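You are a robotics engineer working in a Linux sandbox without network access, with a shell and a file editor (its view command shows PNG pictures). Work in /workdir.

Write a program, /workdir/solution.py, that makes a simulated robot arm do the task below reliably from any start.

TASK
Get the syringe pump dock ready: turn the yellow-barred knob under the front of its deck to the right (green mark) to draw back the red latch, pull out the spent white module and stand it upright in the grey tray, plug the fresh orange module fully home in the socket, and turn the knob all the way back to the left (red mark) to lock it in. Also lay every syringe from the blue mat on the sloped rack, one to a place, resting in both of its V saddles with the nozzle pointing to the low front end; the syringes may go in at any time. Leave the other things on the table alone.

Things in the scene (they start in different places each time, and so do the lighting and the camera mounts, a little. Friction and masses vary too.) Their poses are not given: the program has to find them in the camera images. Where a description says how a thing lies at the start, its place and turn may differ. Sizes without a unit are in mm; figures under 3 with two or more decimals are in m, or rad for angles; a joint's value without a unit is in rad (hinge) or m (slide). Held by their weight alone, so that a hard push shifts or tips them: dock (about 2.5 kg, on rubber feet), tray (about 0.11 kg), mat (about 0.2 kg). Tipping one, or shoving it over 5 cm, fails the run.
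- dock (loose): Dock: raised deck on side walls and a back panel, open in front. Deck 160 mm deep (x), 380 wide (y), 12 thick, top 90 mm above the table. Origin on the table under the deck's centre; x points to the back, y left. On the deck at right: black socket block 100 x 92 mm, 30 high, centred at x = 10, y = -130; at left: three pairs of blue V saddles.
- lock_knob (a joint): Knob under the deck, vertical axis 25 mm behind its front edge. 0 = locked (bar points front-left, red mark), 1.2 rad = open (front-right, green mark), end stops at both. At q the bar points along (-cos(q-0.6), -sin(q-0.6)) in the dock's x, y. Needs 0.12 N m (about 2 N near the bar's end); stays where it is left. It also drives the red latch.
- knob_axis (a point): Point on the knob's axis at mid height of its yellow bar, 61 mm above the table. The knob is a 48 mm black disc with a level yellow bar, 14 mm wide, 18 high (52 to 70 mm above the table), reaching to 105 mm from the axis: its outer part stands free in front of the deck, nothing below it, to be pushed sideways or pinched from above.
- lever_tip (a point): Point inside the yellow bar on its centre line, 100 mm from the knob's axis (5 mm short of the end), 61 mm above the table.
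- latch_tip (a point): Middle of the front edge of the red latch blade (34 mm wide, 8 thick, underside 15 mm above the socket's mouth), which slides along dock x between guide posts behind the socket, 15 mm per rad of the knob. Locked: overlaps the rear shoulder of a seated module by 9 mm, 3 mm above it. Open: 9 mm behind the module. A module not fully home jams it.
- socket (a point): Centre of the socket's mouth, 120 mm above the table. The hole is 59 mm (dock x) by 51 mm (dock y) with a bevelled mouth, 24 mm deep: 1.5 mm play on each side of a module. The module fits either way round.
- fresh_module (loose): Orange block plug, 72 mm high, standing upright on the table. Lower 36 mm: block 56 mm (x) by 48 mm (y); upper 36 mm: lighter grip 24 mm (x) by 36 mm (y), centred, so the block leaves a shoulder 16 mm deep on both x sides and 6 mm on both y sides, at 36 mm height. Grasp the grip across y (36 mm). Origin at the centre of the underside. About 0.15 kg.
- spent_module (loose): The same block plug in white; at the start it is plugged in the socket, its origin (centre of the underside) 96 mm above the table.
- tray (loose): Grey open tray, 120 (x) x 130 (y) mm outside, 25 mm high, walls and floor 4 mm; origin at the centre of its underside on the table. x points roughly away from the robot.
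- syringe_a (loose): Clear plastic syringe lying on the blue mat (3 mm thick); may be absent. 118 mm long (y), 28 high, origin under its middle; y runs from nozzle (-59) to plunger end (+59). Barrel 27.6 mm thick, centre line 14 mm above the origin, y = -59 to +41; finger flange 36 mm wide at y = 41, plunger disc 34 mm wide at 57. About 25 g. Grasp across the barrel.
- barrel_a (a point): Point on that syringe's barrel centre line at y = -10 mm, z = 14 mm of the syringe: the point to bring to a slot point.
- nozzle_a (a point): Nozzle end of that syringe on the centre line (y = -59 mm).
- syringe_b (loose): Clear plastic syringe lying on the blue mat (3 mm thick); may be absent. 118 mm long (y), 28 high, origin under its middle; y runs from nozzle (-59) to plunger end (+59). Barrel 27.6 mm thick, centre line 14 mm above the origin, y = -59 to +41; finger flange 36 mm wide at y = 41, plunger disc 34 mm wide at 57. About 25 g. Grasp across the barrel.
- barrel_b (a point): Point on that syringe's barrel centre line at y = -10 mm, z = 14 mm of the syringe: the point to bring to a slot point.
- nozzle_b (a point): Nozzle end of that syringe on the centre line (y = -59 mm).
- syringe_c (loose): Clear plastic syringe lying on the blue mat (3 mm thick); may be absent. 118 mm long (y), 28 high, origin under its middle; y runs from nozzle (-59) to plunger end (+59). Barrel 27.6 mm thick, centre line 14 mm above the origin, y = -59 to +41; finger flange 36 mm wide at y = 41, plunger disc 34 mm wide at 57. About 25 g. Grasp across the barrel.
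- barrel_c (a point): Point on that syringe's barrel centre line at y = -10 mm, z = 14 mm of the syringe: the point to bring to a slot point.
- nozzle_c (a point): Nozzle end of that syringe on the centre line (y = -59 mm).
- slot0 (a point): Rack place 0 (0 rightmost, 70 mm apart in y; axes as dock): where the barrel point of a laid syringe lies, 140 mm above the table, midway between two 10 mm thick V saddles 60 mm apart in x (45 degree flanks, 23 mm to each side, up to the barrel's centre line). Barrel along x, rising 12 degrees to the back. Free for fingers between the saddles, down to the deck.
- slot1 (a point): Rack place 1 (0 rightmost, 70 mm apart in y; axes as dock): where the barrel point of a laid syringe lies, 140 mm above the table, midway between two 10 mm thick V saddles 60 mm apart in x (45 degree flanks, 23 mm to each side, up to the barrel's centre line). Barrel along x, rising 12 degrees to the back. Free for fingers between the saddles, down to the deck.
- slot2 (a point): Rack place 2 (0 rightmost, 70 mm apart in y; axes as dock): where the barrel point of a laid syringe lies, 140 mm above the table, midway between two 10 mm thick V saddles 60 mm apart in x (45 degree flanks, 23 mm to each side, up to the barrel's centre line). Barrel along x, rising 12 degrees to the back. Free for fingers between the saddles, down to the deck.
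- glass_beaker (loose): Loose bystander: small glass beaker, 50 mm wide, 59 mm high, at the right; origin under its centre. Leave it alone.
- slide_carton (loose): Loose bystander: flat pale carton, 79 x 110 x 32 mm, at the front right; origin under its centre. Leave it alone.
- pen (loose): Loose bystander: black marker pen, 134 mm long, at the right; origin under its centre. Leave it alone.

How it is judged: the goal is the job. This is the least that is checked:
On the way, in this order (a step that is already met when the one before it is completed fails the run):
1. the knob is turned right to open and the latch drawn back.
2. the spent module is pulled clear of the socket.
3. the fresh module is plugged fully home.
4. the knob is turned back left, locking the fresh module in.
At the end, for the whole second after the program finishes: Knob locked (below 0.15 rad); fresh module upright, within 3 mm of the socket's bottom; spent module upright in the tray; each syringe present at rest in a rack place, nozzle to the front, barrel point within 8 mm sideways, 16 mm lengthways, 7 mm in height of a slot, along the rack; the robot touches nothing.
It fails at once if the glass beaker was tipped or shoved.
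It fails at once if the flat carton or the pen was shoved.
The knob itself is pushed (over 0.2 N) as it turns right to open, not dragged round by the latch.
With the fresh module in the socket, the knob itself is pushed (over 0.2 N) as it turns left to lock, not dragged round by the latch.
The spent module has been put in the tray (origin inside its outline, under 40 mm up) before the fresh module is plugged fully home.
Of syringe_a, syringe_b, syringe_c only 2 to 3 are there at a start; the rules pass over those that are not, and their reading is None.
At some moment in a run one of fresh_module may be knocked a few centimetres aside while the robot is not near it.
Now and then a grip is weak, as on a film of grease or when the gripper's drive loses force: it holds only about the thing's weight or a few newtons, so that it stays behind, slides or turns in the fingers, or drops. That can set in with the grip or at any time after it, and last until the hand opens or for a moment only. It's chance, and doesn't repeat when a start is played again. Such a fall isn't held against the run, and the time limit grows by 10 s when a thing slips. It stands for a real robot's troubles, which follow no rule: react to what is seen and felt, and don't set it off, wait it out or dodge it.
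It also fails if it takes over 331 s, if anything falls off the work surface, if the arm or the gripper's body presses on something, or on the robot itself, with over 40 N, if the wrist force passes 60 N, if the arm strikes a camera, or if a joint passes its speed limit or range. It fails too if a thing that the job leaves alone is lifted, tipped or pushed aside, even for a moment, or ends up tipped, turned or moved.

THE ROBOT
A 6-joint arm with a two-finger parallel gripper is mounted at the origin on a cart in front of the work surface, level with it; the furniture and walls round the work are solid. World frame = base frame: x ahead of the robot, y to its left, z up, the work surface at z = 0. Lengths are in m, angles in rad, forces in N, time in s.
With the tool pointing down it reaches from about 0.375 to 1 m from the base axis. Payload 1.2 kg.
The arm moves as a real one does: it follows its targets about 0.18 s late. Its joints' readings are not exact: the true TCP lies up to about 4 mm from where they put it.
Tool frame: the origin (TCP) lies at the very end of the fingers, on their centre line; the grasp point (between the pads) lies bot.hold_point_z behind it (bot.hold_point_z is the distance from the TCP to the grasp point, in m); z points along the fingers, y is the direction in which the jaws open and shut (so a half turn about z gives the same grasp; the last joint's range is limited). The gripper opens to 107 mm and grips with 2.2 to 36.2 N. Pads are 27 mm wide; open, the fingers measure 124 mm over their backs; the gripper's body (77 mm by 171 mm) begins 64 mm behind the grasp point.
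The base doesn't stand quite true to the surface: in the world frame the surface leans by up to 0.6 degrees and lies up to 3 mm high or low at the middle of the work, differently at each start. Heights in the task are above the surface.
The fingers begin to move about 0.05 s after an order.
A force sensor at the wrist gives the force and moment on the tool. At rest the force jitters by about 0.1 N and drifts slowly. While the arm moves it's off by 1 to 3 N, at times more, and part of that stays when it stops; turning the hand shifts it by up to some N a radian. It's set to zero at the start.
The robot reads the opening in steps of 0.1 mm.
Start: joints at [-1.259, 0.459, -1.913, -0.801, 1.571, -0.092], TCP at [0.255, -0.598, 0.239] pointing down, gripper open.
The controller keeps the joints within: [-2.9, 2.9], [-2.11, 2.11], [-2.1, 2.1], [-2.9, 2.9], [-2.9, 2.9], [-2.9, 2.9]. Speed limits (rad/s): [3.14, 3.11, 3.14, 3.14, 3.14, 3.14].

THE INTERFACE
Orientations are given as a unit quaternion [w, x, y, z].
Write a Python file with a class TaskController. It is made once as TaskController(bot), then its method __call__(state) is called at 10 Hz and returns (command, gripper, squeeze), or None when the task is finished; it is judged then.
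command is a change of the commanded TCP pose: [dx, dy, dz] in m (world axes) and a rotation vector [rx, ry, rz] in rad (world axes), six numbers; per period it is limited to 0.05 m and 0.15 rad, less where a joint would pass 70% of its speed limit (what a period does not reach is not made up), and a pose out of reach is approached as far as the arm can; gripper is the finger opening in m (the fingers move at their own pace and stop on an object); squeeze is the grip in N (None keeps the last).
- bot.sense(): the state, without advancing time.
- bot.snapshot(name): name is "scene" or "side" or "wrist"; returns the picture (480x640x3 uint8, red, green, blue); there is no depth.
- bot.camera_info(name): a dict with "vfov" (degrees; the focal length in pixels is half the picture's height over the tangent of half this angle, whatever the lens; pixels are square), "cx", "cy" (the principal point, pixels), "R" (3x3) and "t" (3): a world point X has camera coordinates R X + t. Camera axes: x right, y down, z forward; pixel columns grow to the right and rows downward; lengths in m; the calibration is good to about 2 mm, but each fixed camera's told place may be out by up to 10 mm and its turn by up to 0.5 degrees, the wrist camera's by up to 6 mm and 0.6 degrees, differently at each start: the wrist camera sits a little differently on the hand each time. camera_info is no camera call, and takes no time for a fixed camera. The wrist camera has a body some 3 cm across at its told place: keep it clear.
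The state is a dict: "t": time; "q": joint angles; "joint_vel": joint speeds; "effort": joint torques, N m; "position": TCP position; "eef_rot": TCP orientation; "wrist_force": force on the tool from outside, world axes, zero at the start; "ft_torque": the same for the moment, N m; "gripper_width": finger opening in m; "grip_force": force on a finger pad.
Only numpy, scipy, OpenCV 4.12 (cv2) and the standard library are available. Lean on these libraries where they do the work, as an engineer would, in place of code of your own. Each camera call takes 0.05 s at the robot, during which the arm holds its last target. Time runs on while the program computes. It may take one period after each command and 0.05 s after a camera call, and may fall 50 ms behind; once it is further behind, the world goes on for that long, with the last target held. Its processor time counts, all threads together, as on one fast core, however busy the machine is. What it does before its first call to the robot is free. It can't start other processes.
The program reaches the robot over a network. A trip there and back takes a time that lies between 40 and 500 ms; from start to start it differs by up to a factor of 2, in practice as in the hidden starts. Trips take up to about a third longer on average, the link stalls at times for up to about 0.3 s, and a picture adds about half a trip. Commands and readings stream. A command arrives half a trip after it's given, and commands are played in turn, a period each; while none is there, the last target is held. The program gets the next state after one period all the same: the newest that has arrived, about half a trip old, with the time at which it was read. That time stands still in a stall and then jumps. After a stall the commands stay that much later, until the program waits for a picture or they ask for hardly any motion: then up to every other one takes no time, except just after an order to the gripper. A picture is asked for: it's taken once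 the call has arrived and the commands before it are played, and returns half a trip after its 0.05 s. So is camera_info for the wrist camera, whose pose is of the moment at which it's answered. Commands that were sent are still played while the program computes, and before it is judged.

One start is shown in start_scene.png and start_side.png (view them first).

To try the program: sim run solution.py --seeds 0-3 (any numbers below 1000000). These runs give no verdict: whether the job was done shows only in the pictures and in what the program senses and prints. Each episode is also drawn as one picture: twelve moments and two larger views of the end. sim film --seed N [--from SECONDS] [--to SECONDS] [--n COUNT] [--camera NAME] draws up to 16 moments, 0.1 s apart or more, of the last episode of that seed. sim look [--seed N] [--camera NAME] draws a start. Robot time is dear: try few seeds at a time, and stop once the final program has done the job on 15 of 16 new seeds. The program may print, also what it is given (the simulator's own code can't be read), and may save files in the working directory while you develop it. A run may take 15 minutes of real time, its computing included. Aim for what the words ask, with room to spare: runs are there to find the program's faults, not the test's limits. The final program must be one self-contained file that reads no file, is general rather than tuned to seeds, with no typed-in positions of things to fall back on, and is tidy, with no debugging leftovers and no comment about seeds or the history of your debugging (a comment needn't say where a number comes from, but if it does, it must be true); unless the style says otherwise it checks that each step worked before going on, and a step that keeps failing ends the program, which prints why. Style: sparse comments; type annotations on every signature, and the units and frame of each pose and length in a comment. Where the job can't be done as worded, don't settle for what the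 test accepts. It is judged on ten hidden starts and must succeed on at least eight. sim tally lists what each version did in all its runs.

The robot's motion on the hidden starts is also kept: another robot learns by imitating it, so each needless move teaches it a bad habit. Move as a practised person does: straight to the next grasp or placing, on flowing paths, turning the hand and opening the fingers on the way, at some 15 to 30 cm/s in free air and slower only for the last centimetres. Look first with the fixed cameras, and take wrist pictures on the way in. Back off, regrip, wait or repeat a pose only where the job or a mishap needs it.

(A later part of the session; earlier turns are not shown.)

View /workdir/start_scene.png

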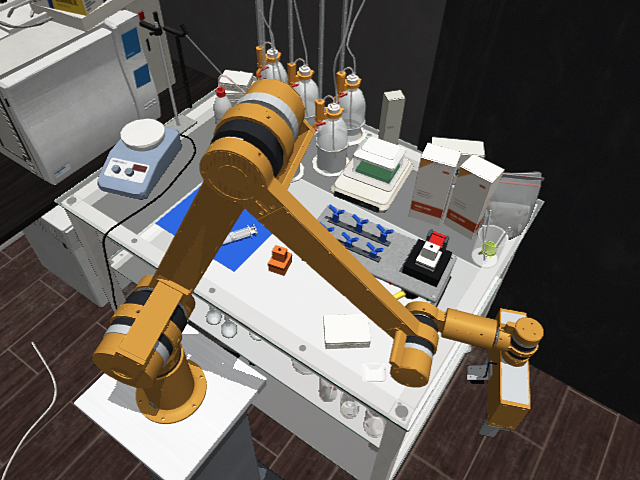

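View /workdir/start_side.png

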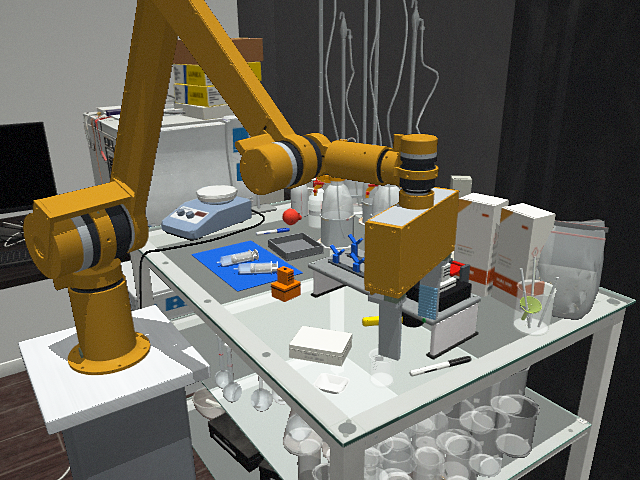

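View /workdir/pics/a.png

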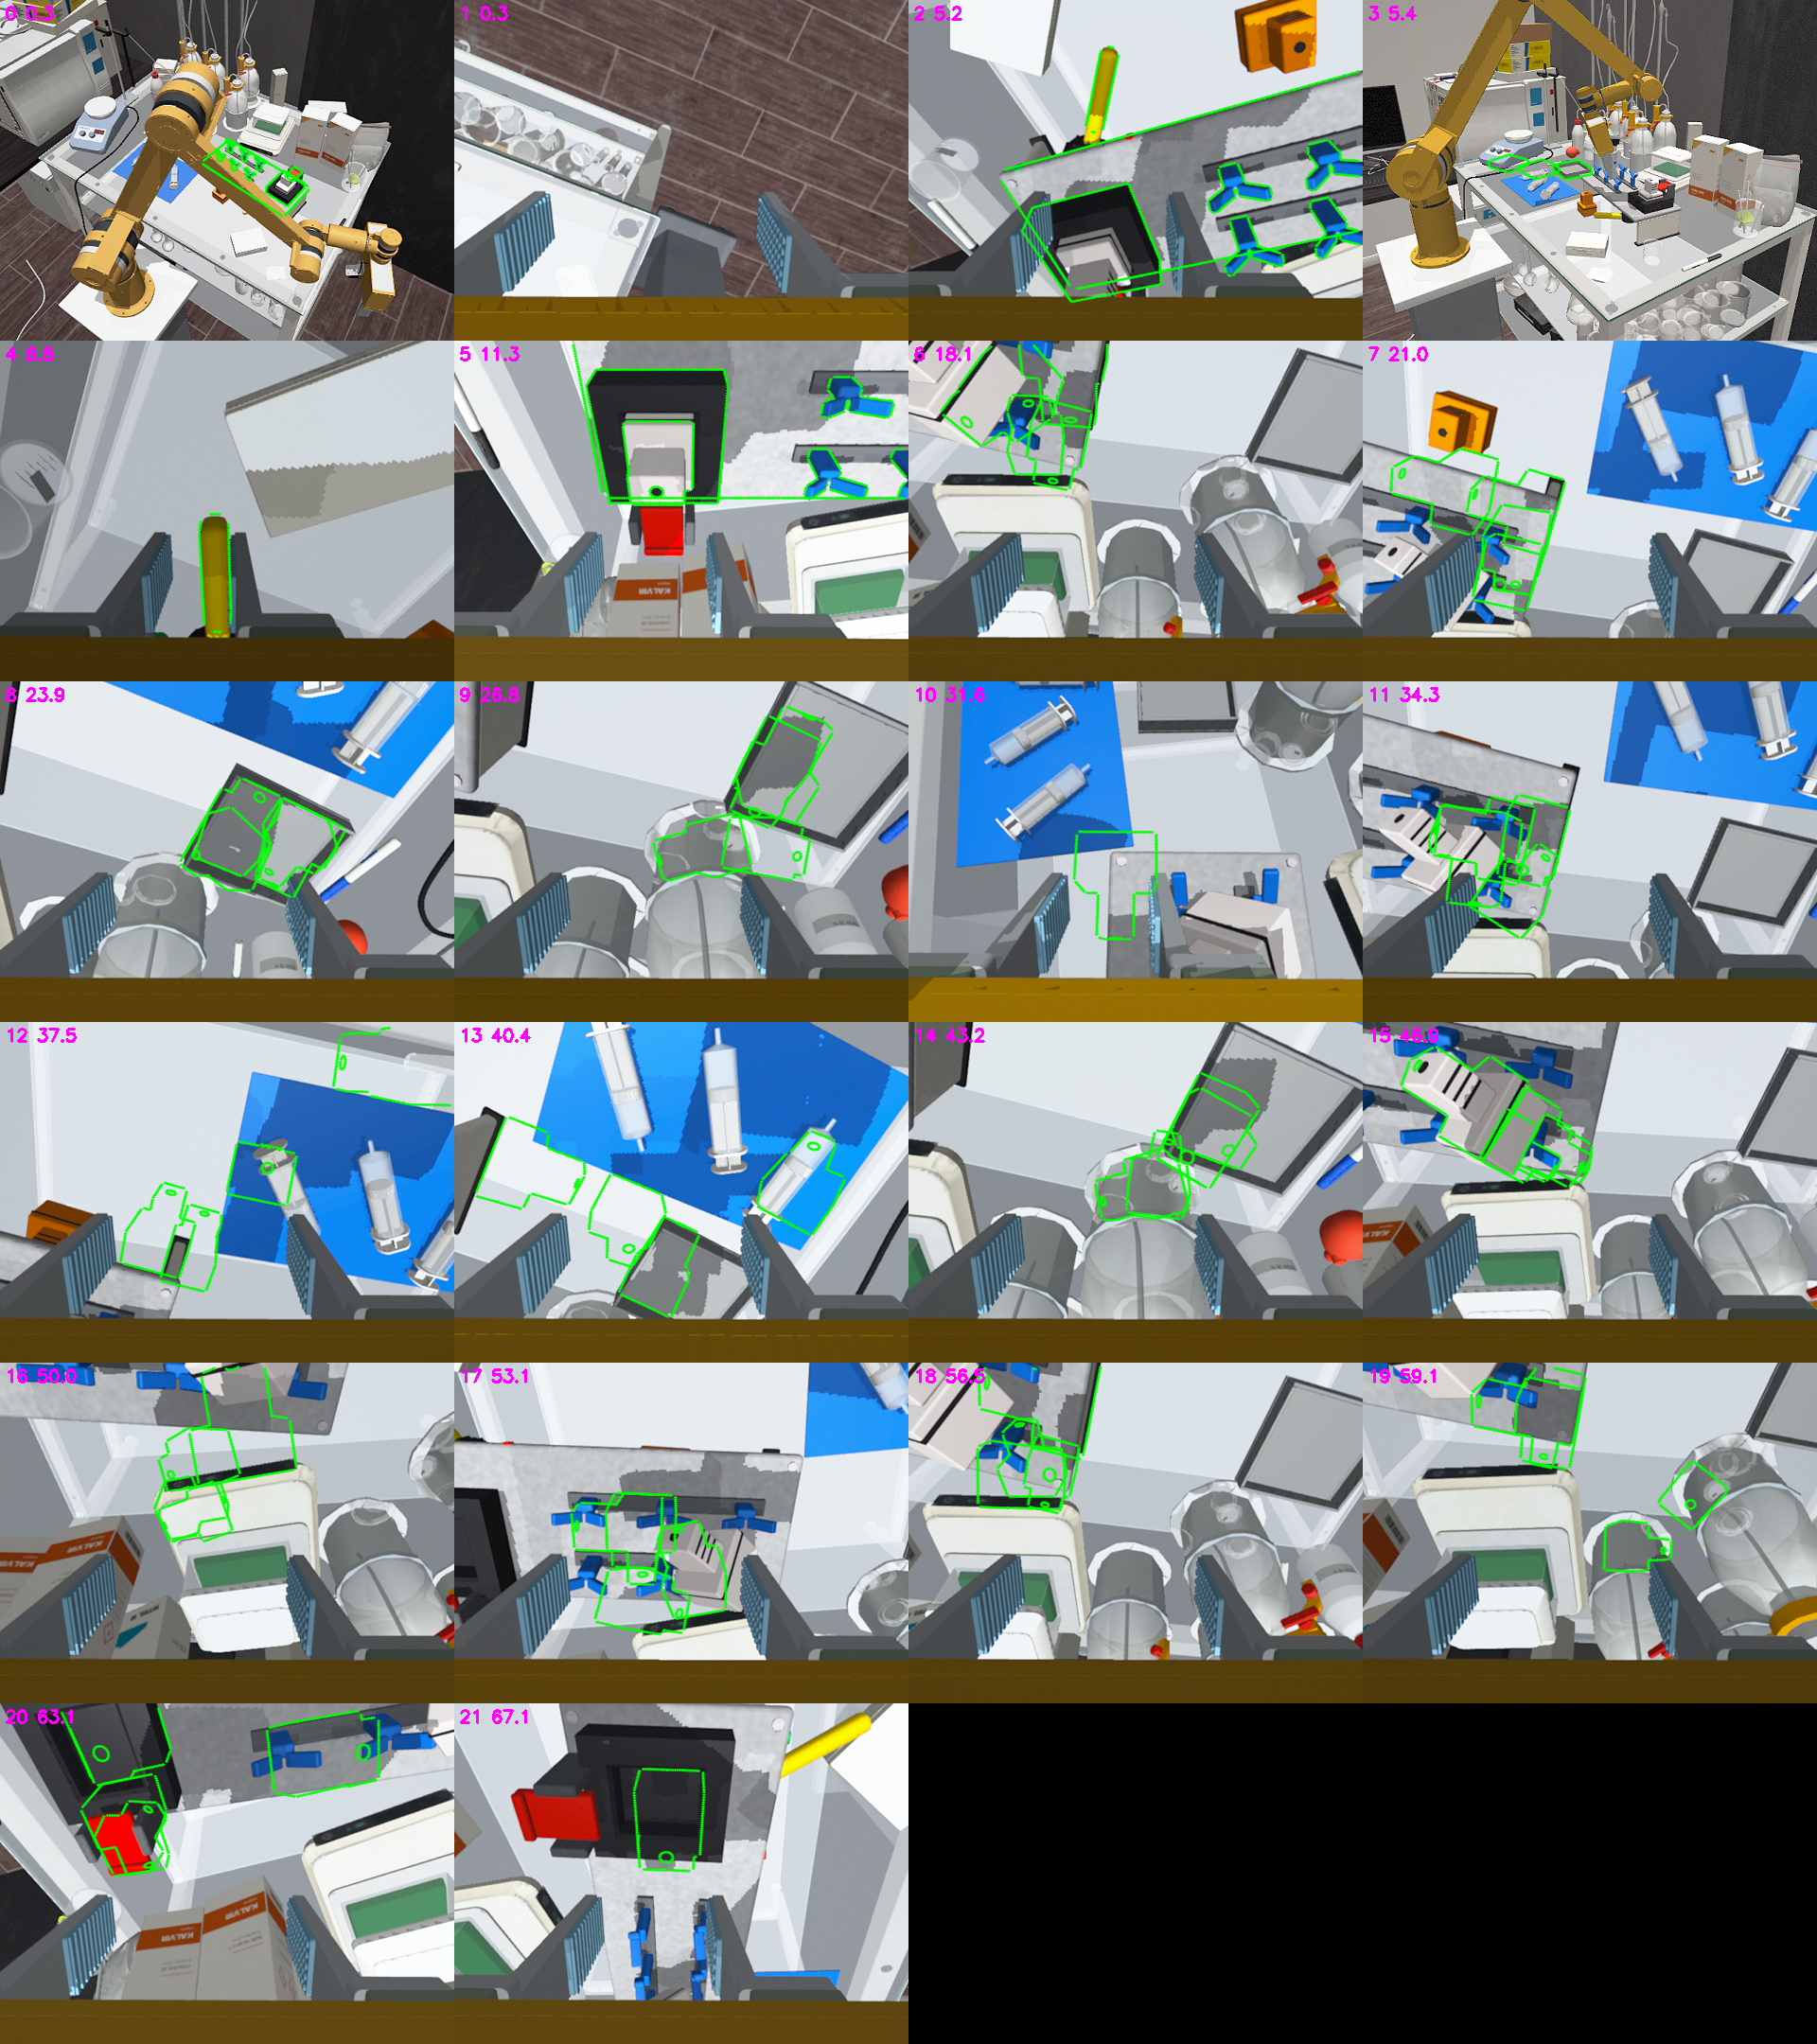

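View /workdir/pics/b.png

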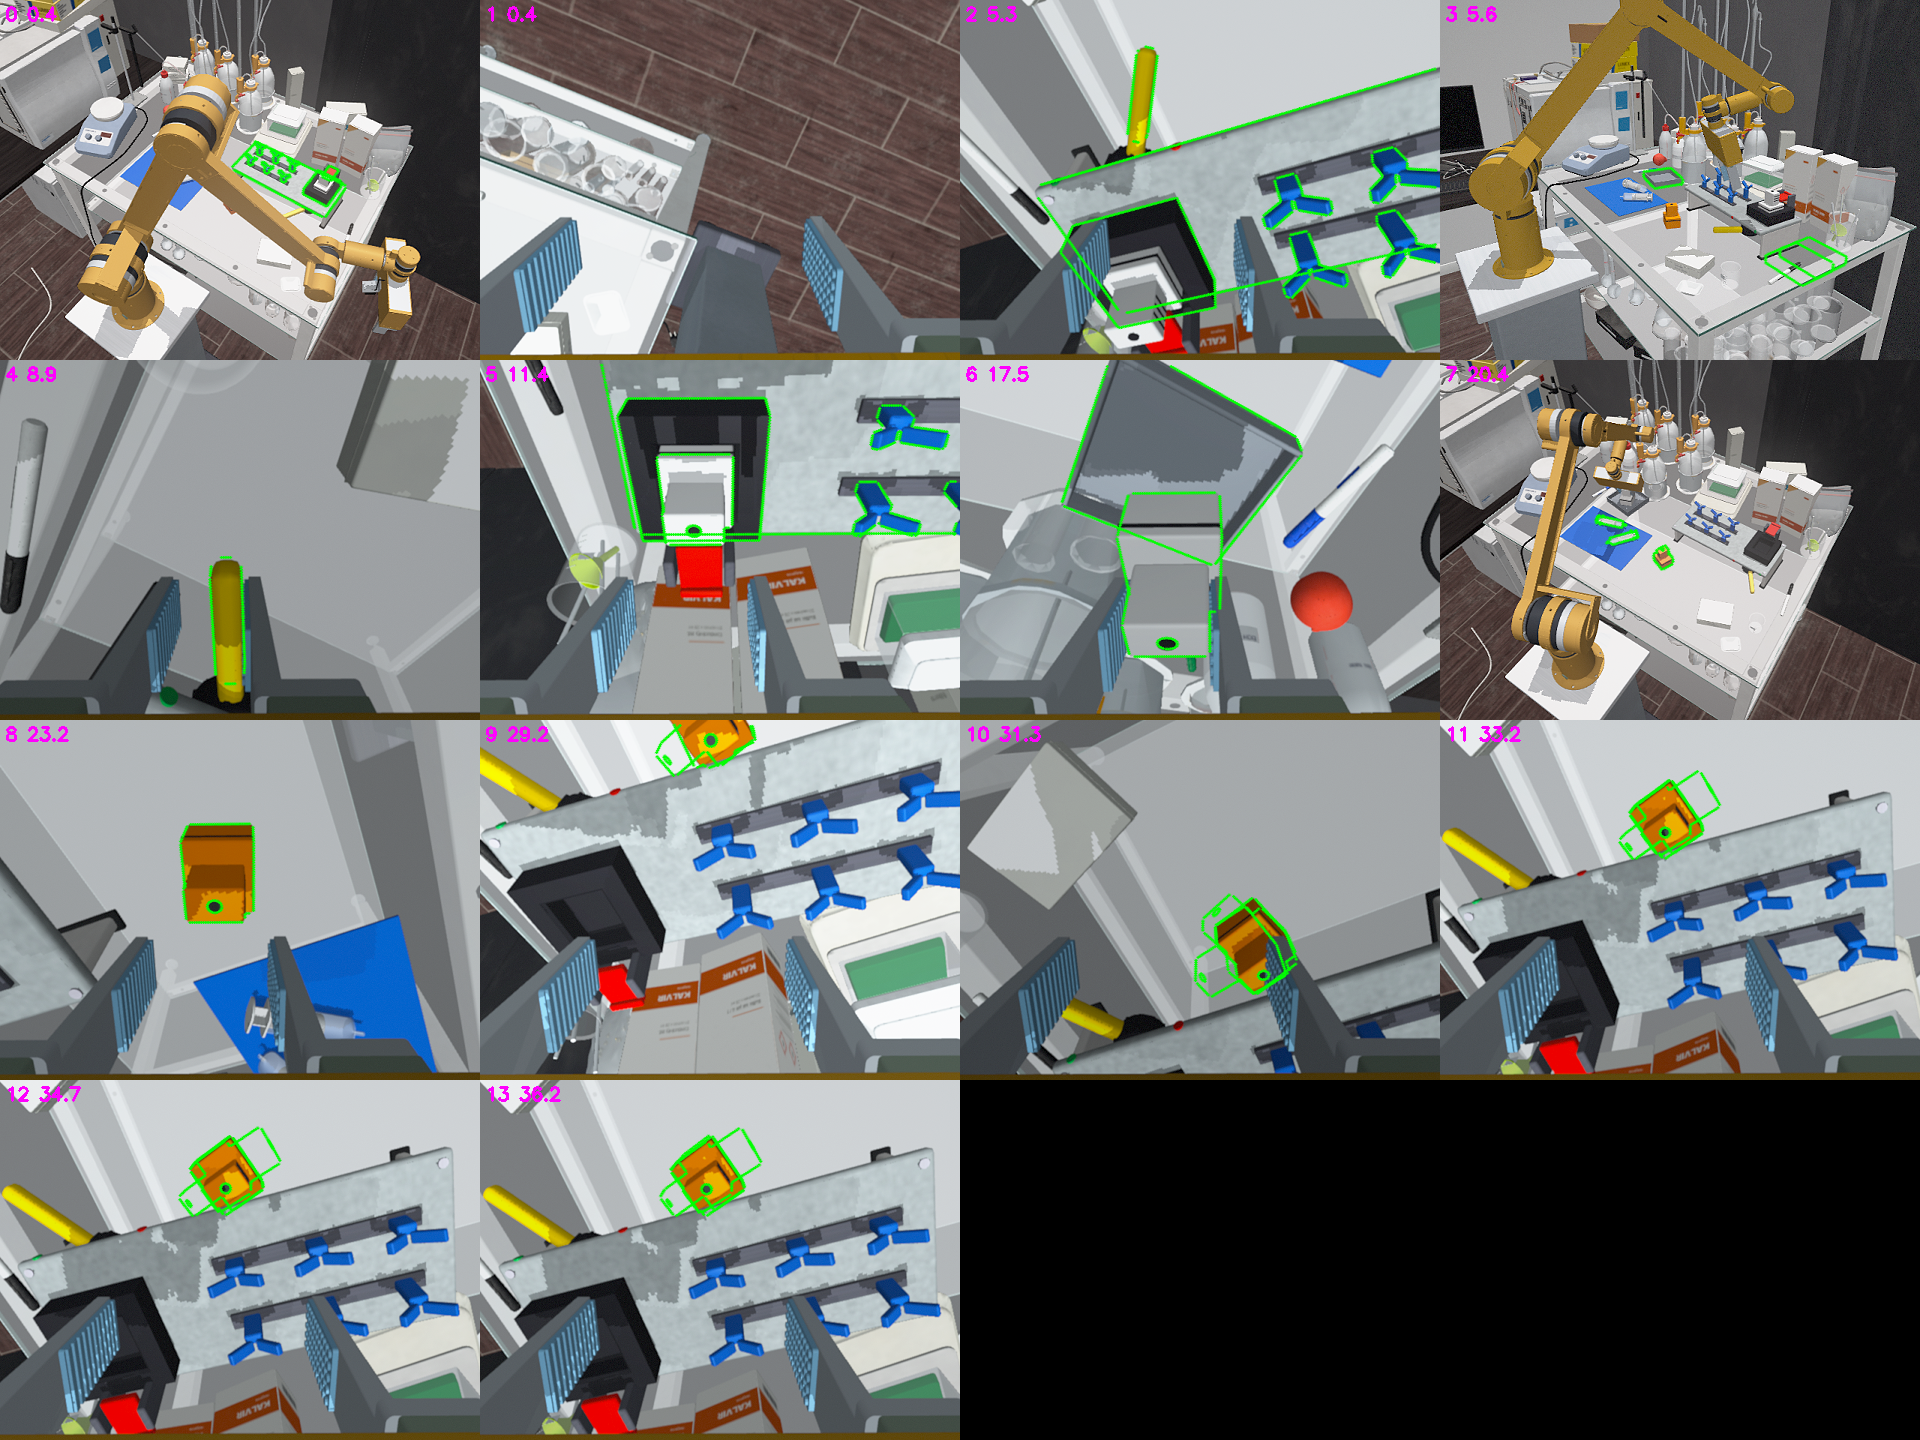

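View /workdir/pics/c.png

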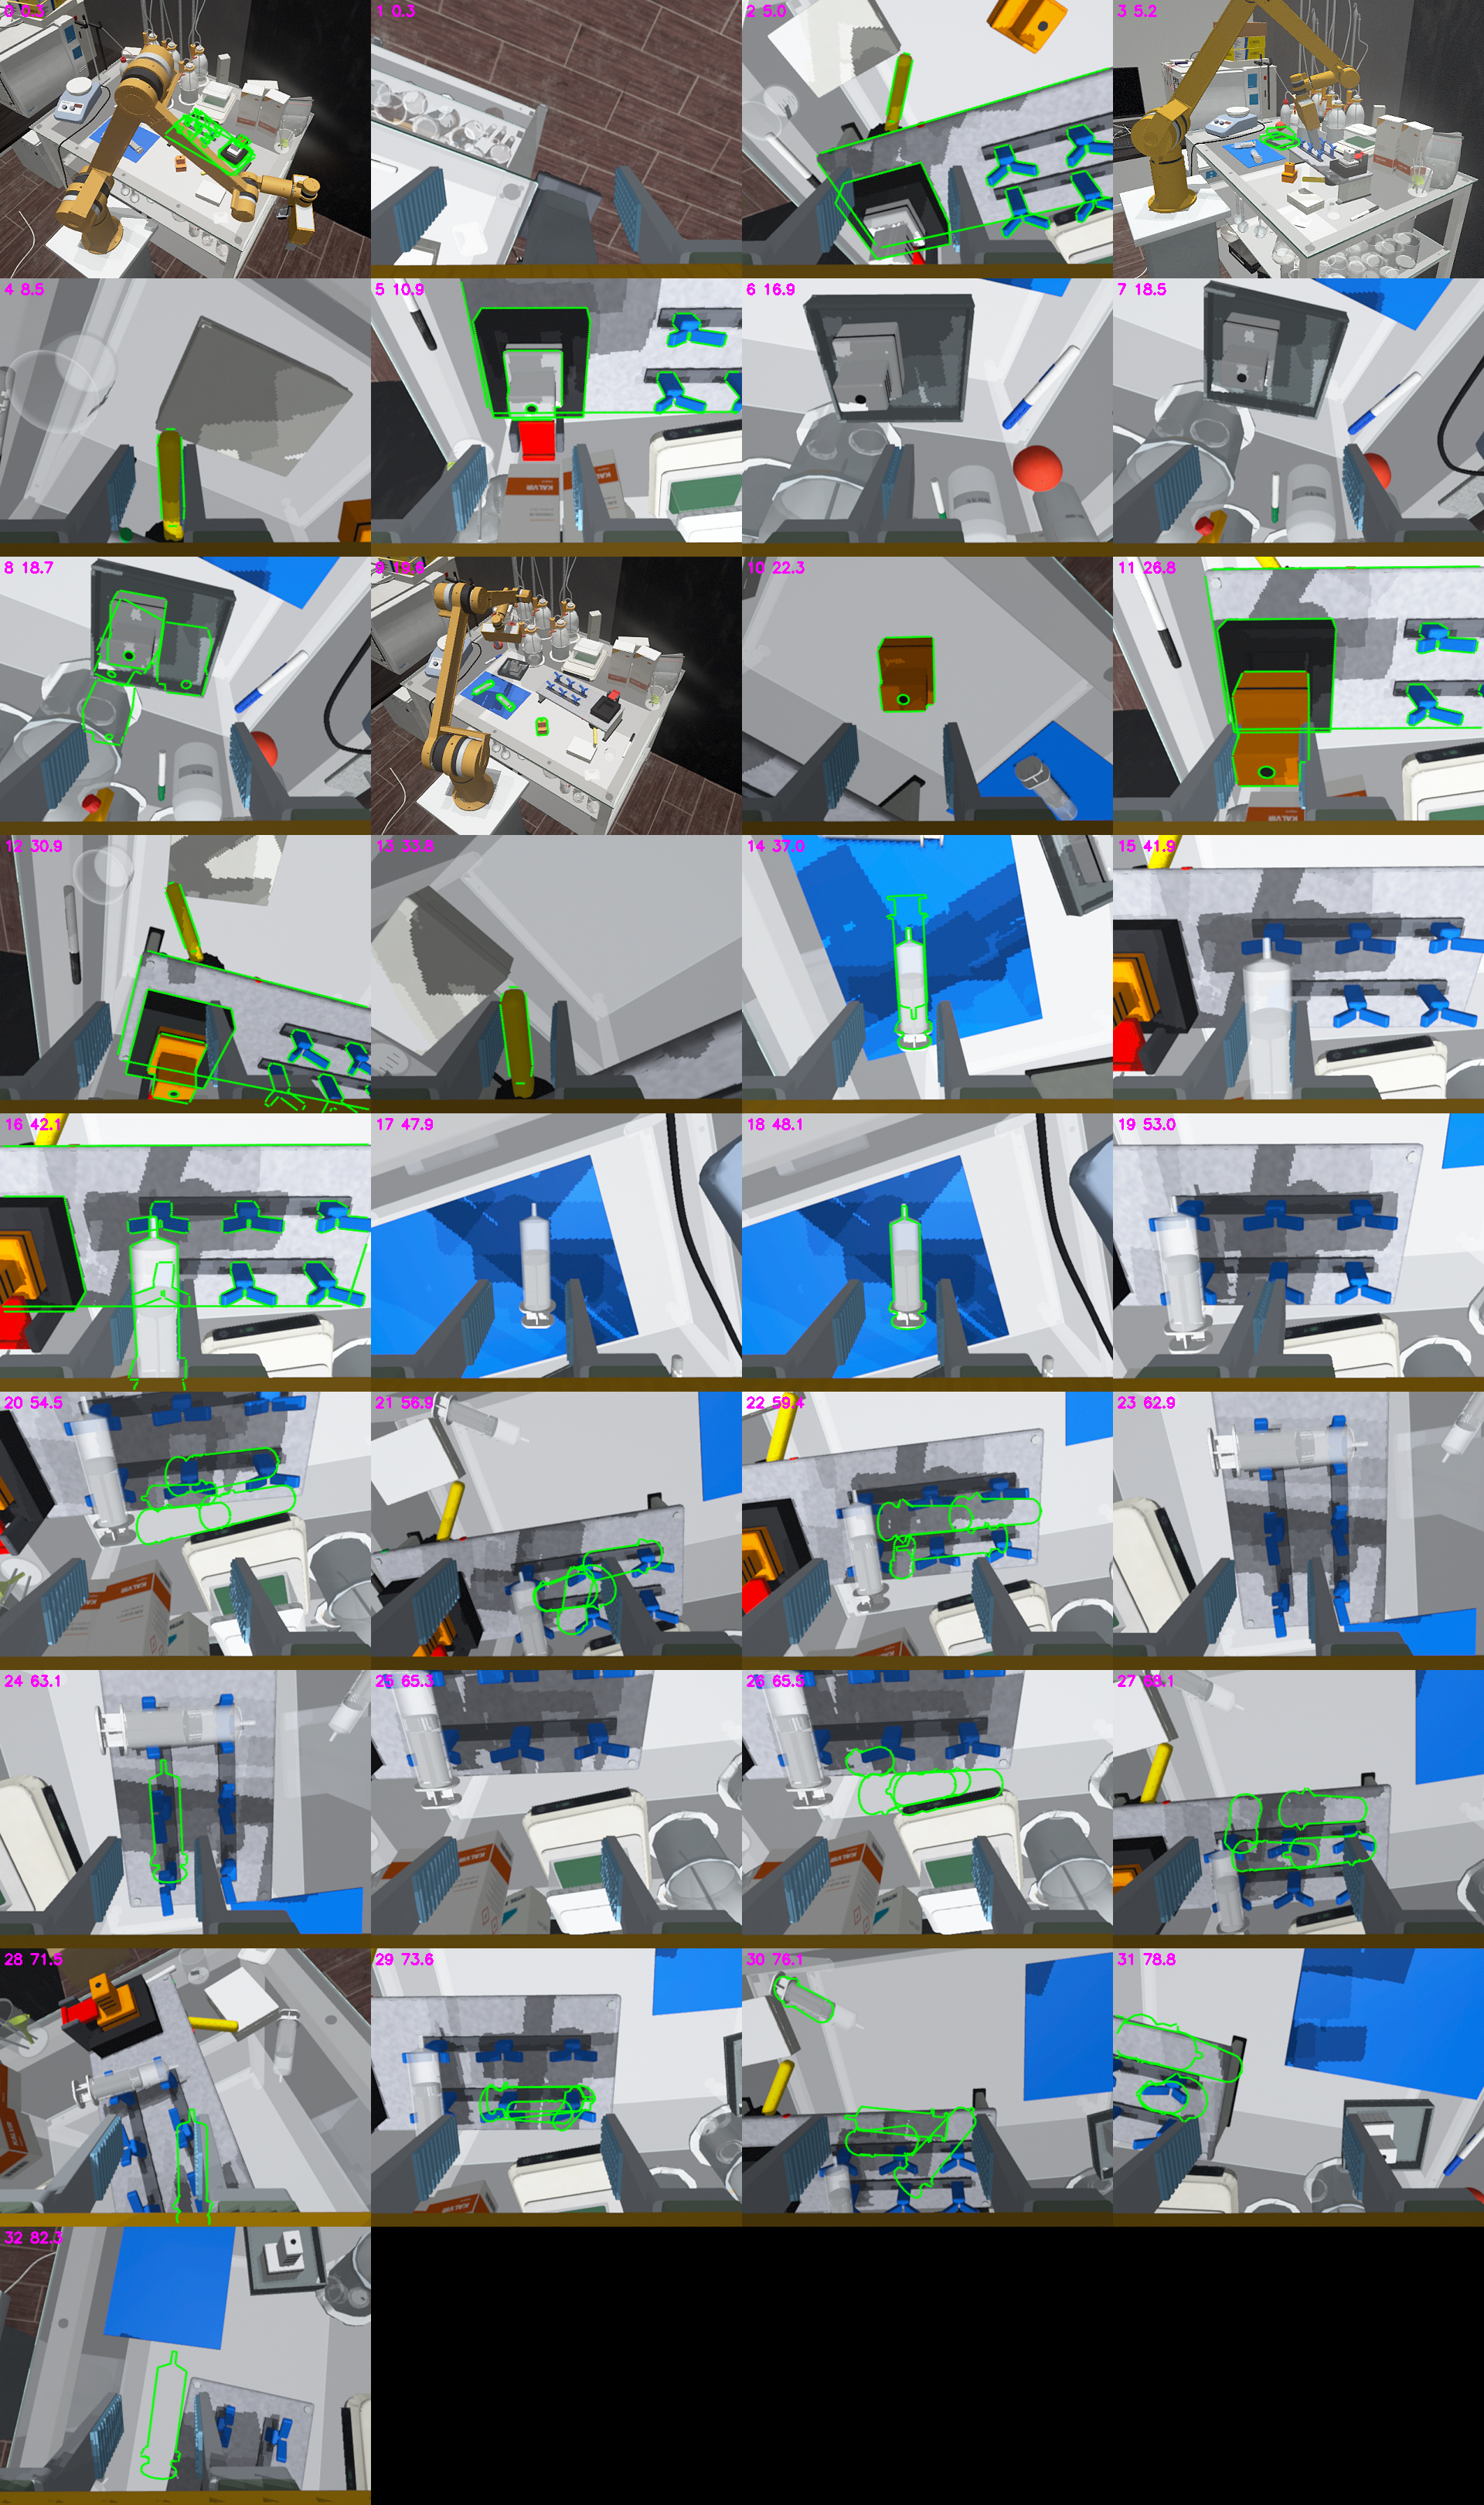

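```bash
cd /workdir && mkdir -p keep && cp d/q_8045.pk keep/f_8045.pk && cp d/q_5005.pk keep/f_5005.pk && cp d/q_4724.pk keep/f_4724.pk && cp d/q_3057.pk keep/f_3057.pk && echo '{}' > drops.json && cat p1.py p2.py hook.py > dev.py && sim run dev.py --seeds 1-5 > o; grep -v -E "drawn|update_dock|read_knob|survey |in_hand|peaks" o | cut -c1-170
```

```text
seed 1: ran (65.69 s, 2.73 s of it while the program computed)
  printed:
    d/q_6667.pk
    11.2 sight spent module[ 604.1 -292.5   95.2] [-0.005  0.013  0.137] [0.98]
    13.1 grasp [ 0.6081 -0.2917  0.1423  0.1389  0.4375 -0.005 ] w=0.036 skew=0.0 o=0.054 tray []
    19.2 put [-0.2  0.7  4.1] [0.    0.    0.001] [0.91, 0.91]
    19.5 survey_loose_things [[0.624, 0.27], [0.412, 0.171], [0.442, 0.255], [0.431, 0.058]] [1.0, 0.66, 0.91, 0.68, 0.91, 0.67]
    21.9 sight fresh module[431.9  57.9   1.7] [ 0.004 -0.003  2.98 ] [0.99, 0.51]
    23.9 grasp [ 0.434   0.0577  0.0464 -0.1609  0.2469 -0.0046] w=0.036 skew=0.0 o=0.054 dock []
    29.7 put [0.2 0.2 0.9] [-0.001 -0.    -0.   ] []
    31.4 plug_in [ 0.1 -0.4 -0.6] [0.007 0.01  0.005] [0.72]
    37.8 sight syringe[414.5 172.9   5.4] [ 0.     0.001 -2.272] [0.79, 0.39, 0.58, 0.28]
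    39.9 grasp [ 0.4091  0.1774  0.0114 -0.7009  0.0005  0.0005] w=0.0274 skew=0 o=0.045 dock []
    45.4 put [ 0.3 -0.8 -3.8] [-0.  0. -0.] []
    48.4 sight syringe[445.4 257.7   5.9] [-0.     0.    -1.818] [0.65, 0.34]
    50.4 grasp [ 0.4387  0.2594  0.0119 -0.2476 -0.0005  0.0001] w=0.0274 skew=0 o=0.045 dock []
    55.6 put [ 0.6 -0.7 -3.2] [-0.     0.    -0.001] []
    57.7 inspect (False, [(np.False_, [1.0, -2.0, 135.0]), (np.False_, [-1.0, 70.0, 137.0])]) [0.39, 0.34, 0.31, 0.25, 0.36, 0.18, 0.43, 0.39]
    60.3 search spent module[601.8 265.6   4.1] [-0.021 -0.008  0.05 ] [0.5, 0.22, 0.42, 0.4, 0.46, 0.4, 0.31, 0.32]
    64.2 inspect (True, [(np.False_, [-2.0, -1.0, 135.0]), (np.False_, [-1.0, 70.0, 137.0])]) [0.33, 0.19, 0.39, 0.3, 0.23, 0.14, 0.62, 0.5]
    Done: the dock is ready
seed 2: ran (74.3 s, 2.1 s of it while the program computed)
  printed:
    d/q_8527.pk
    11.1 sight spent module[ 620.2 -310.3   93.9] [0.004 0.01  0.058] [1.0]
    13.0 grasp [ 0.6242 -0.3102  0.1411  0.0561  0.4404  0.0043] w=0.036 skew=0.0 o=0.054 tray []
    19.0 put [0.1 0.9 5.2] [-0.     0.     0.001] [0.95, 0.95]
    19.3 survey_loose_things [[0.613, 0.297], [0.448, 0.321], [0.447, 0.242], [0.458, 0.153], [0.444, 0.021]] [1.0, 0.68, 0.88, 0.65, 0.97, 0.65, 0.8, 0.59]
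    22.0 sight fresh module[445.   20.2   0.5] [-0.002 -0.004  1.659] [0.97, 0.4]
    23.9 grasp [ 0.4447  0.022   0.0452  1.6599  0.254  -0.0023] w=0.036 skew=0.0 o=0.054 dock []
    29.5 put [-0.2  0.   0.9] [ 0.001  0.001 -0.   ] []
    31.1 plug_in [ 0.  -0.1  0.4] [0.004 0.001 0.003] [0.7]
    37.5 sight syringe[458.7 151.1   4.3] [ 0.001  0.001 -1.551] [0.56, 0.28, 0.6, 0.3, 0.66, 0.27]
    39.6 grasp [0.4517 0.1509 0.0103 0.0193 0.0007 0.0007] w=0.0274 skew=0 o=0.045 dock []
    44.5 put [0.1 0.2 1.3] [-0.     0.002 -0.001] []
    47.5 sight syringe[452.7 240.9   5.1] [0.   0.   1.82] [0.64, 0.3, 0.34, 0.31, 0.22, 0.22, 0.61, 0.71]
    49.6 grasp [0.4595 0.2426 0.0111 0.2492 0.     0.    ] w=0.0274 skew=0 o=0.045 dock []
    51.2 WEAK 1.9 tick 16
    51.3 weak over 12.0 tick 17
    56.3 put [ 0.  -1.  -4.9] [0. 0. 0.] []
    62.7 sight syringe[451.5 320.5   5.8] [0.002 0.    1.748] [0.72, 0.26]
    64.8 grasp [0.4584 0.3218 0.0118 3.3187 0.0016 0.0003] w=0.0274 skew=0 o=0.045 dock []
    70.6 put [0.3 0.3 0.9] [ 0.     0.    -0.001] []
    72.8 inspect (True, [(np.False_, [-0.0, 140.0, 140.0]), (np.False_, [1.0, 70.0, 135.0]), (np.False_, [1.0, 0.0, 139.0])]) [0.41, 0.34, 0.29, 0.21, 0.17, 0.06, 0.65, 0
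    Done: the dock is ready
seed 3: ran (80.48 s, 2.54 s of it while the program computed)
  printed:
    d/q_9964.pk
    11.4 sight spent module[ 573.3 -258.7   93.6] [-0.001 -0.001  0.027] [0.98]
    13.4 grasp [ 0.5768 -0.2586  0.1407  0.0272  0.4511 -0.0008] w=0.036 skew=0.0 o=0.054 tray []
    19.4 put [-0.1  0.8  3.4] [-0.     0.001  0.001] [0.71, 0.72]
    19.7 survey_loose_things [[0.621, 0.291], [0.411, 0.189], [0.449, 0.294], [0.43, -0.032]] [1.0, 0.6, 0.85, 0.56, 0.97, 0.56]
    22.9 sight fresh module[434.  -30.2  -2.1] [-0.008 -0.004  1.569] [0.94, 0.46]
    26.1 grasp [ 0.4356 -0.0304  0.0426 -0.0032  0.2579  0.0039] w=0.024 skew=0.0 o=0.042 dock []
    The fresh module stopped 29 mm short: looking again
    The fresh module stopped 33 mm short: looking again
    The fresh module stopped 33 mm short: looking again
    Trouble with the fresh module: it does not go down into its place
    42.0 search fresh module[388.9 -36.9  -0.6] [ 0.006 -0.003 -1.585] [0.39, 0.35, 0.49, 0.16, 0.51, 0.45, 0.33, 0.12]
    44.6 sight fresh module[388.8 -36.4  -4.4] [ 0.007  0.007 -1.584] [0.94]
    46.5 grasp [ 0.3884 -0.0387  0.0403 -1.5863  0.2433  0.0076] w=0.036 skew=0.0 o=0.054 dock []
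    52.0 put [0.4 0.  2.3] [ 0.    -0.001  0.   ] []
    53.7 plug_in [ 0.  -0.2 -0.3] [0.001 0.003 0.003] [0.71]
    60.0 sight syringe[416.2 188.5   2.2] [ 0.001  0.    -2.636] [0.7, 0.3, 0.73, 0.44]
    62.2 grasp [ 0.4129  0.1946  0.0082 -1.0652  0.0008  0.0003] w=0.0274 skew=0 o=0.045 dock []
    67.0 put [0.2 0.6 2.3] [-0.     0.001 -0.   ] []
    70.0 sight syringe[456.7 296.9   2.9] [ 0.     0.001 -3.053] [0.64, 0.29]
    72.1 grasp [ 0.456   0.3039  0.0089 -1.4818  0.0004  0.0006] w=0.0274 skew=0 o=0.045 dock []
    76.8 put [0.4 0.4 2.1] [-0.001  0.002 -0.   ] []
    78.9 inspect (True, [(np.False_, [1.0, -0.0, 141.0]), (np.False_, [1.0, 70.0, 141.0])]) [0.29, 0.41, 0.29, 0.16, 0.31, 0.18, 0.69, 0.47]
    Done: the dock is ready
seed 4: ran (62.1 s, 1.71 s of it while the program computed)
  printed:
    d/q_7694.pk
    11.6 sight spent module[ 597.  -311.2   98.9] [-0.005  0.007  0.098] [1.0]
    13.6 grasp [ 0.6008 -0.3106  0.146   0.1006  0.4426 -0.0056] w=0.036 skew=0.0 o=0.054 tray []
    20.3 put [ 0.   0.7 -0.8] [-0.     0.     0.001] [1.0, 0.52]
    20.6 survey_loose_things [[0.605, 0.24], [0.442, 0.34], [0.433, 0.204], [0.432, 0.031]] [1.0, 0.67, 0.78, 0.53, 0.79, 0.47]
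    23.3 sight fresh module[433.9  30.4   4.6] [ 0.004 -0.005  1.746] [0.98, 0.51]
    25.3 grasp [0.4337 0.0322 0.0493 1.7449 0.2551 0.0039] w=0.036 skew=0.0 o=0.054 dock []
    31.7 put [0.  0.1 0.5] [0. 0. 0.] []
    33.4 plug_in [-0.   0.   0.4] [ 0.003 -0.002  0.001] [0.64]
    40.5 sight syringe[439.2 200.    6.8] [ 0.002  0.    -2.681] [0.76, 0.29, 0.73, 0.44]
    42.6 grasp [ 0.4361  0.2063  0.0128 -1.1106  0.0022  0.0003] w=0.0274 skew=0 o=0.045 dock []
    47.6 put [0.6 0.4 1.9] [-0.     0.001 -0.   ] []
    50.9 sight syringe[447.6 338.4   6.5] [ 0.001  0.001 -1.858] [0.65, 0.29, 0.24, 0.25, 0.16, 0.18]
    53.1 grasp [ 0.4409  0.3403  0.0125 -0.2877  0.0008  0.0005] w=0.0274 skew=0 o=0.045 dock []
    58.3 put [0.4 0.2 1.4] [-0.     0.001 -0.001] []
    60.5 inspect (True, [(np.False_, [0.0, 70.0, 141.0]), (np.False_, [-0.0, -0.0, 140.0])]) [0.38, 0.34, 0.3, 0.19, 0.28, 0.19, 0.5, 0.52]
    Done: the dock is ready
seed 5: ran (70.09 s, 2.07 s of it while the program computed)
  printed:
    d/q_8045.pk
    11.3 sight spent module[ 557.  -255.    92.8] [ 0.002  0.004 -0.132] [0.98]
    13.2 grasp [ 0.5607 -0.2556  0.14   -0.1333  0.4456  0.0025] w=0.036 skew=0.0 o=0.054 tray []
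    19.2 put [0.1 1.  4. ] [-0.     0.     0.001] [0.99, 0.99]
    19.5 survey_loose_things [[0.626, 0.31], [0.424, 0.25], [0.437, 0.162], [0.451, 0.339], [0.466, -0.041]] [0.97, 0.56, 0.84, 0.72, 0.59, 0.74, 0.73, 0.5]
    22.4 sight fresh module[467.8 -41.   -0.4] [-0.001 -0.003  1.417] [0.99, 0.47]
    24.4 grasp [ 0.4697 -0.0414  0.0443 -0.1542  0.2506  0.0026] w=0.024 skew=0.0 o=0.042 dock []
    30.5 put [ 0.  -0.1 -0.3] [-0.001 -0.    -0.   ] []
    32.8 plug_in [ 0.1 -0.3  0.8] [0.01  0.002 0.002] [0.71]
    39.5 sight syringe[443.7 165.8   3.8] [0.002 0.    2.214] [0.65, 0.32, 0.6, 0.27]
    41.6 grasp [ 0.4493  0.17    0.0098 -2.4989  0.0019  0.0004] w=0.0274 skew=0 o=0.045 dock []
    46.8 put [0.2 0.3 0.7] [-0.     0.001  0.   ] []
    49.6 sight syringe[426.9 251.3   4.4] [ 0.002  0.    -1.006] [0.59, 0.3, 0.43, 0.23, 0.25, 0.26]
    51.7 grasp [0.421  0.2476 0.0104 0.5652 0.0022 0.0005] w=0.0274 skew=0 o=0.045 dock []
    56.7 put [0.4 0.3 0.3] [-0.     0.001 -0.001] []
    59.6 sight syringe[457.6 338.3   4.9] [ 0.002  0.001 -1.667] [0.71, 0.32]
    61.7 grasp [ 0.4506  0.3389  0.0109 -0.0963  0.002   0.0005] w=0.0274 skew=0 o=0.045 dock []
    66.4 put [0.7 0.5 0.9] [ 0.    -0.    -0.001] []
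    68.6 inspect (True, [(np.False_, [-1.0, 70.0, 140.0]), (np.False_, [-1.0, -1.0, 139.0]), (np.False_, [1.0, 140.0, 140.0])]) [0.4, 0.4, 0.36, 0.28, 0.35, 0.22, 0.47, 0
    Done: the dock is ready
5 run
```

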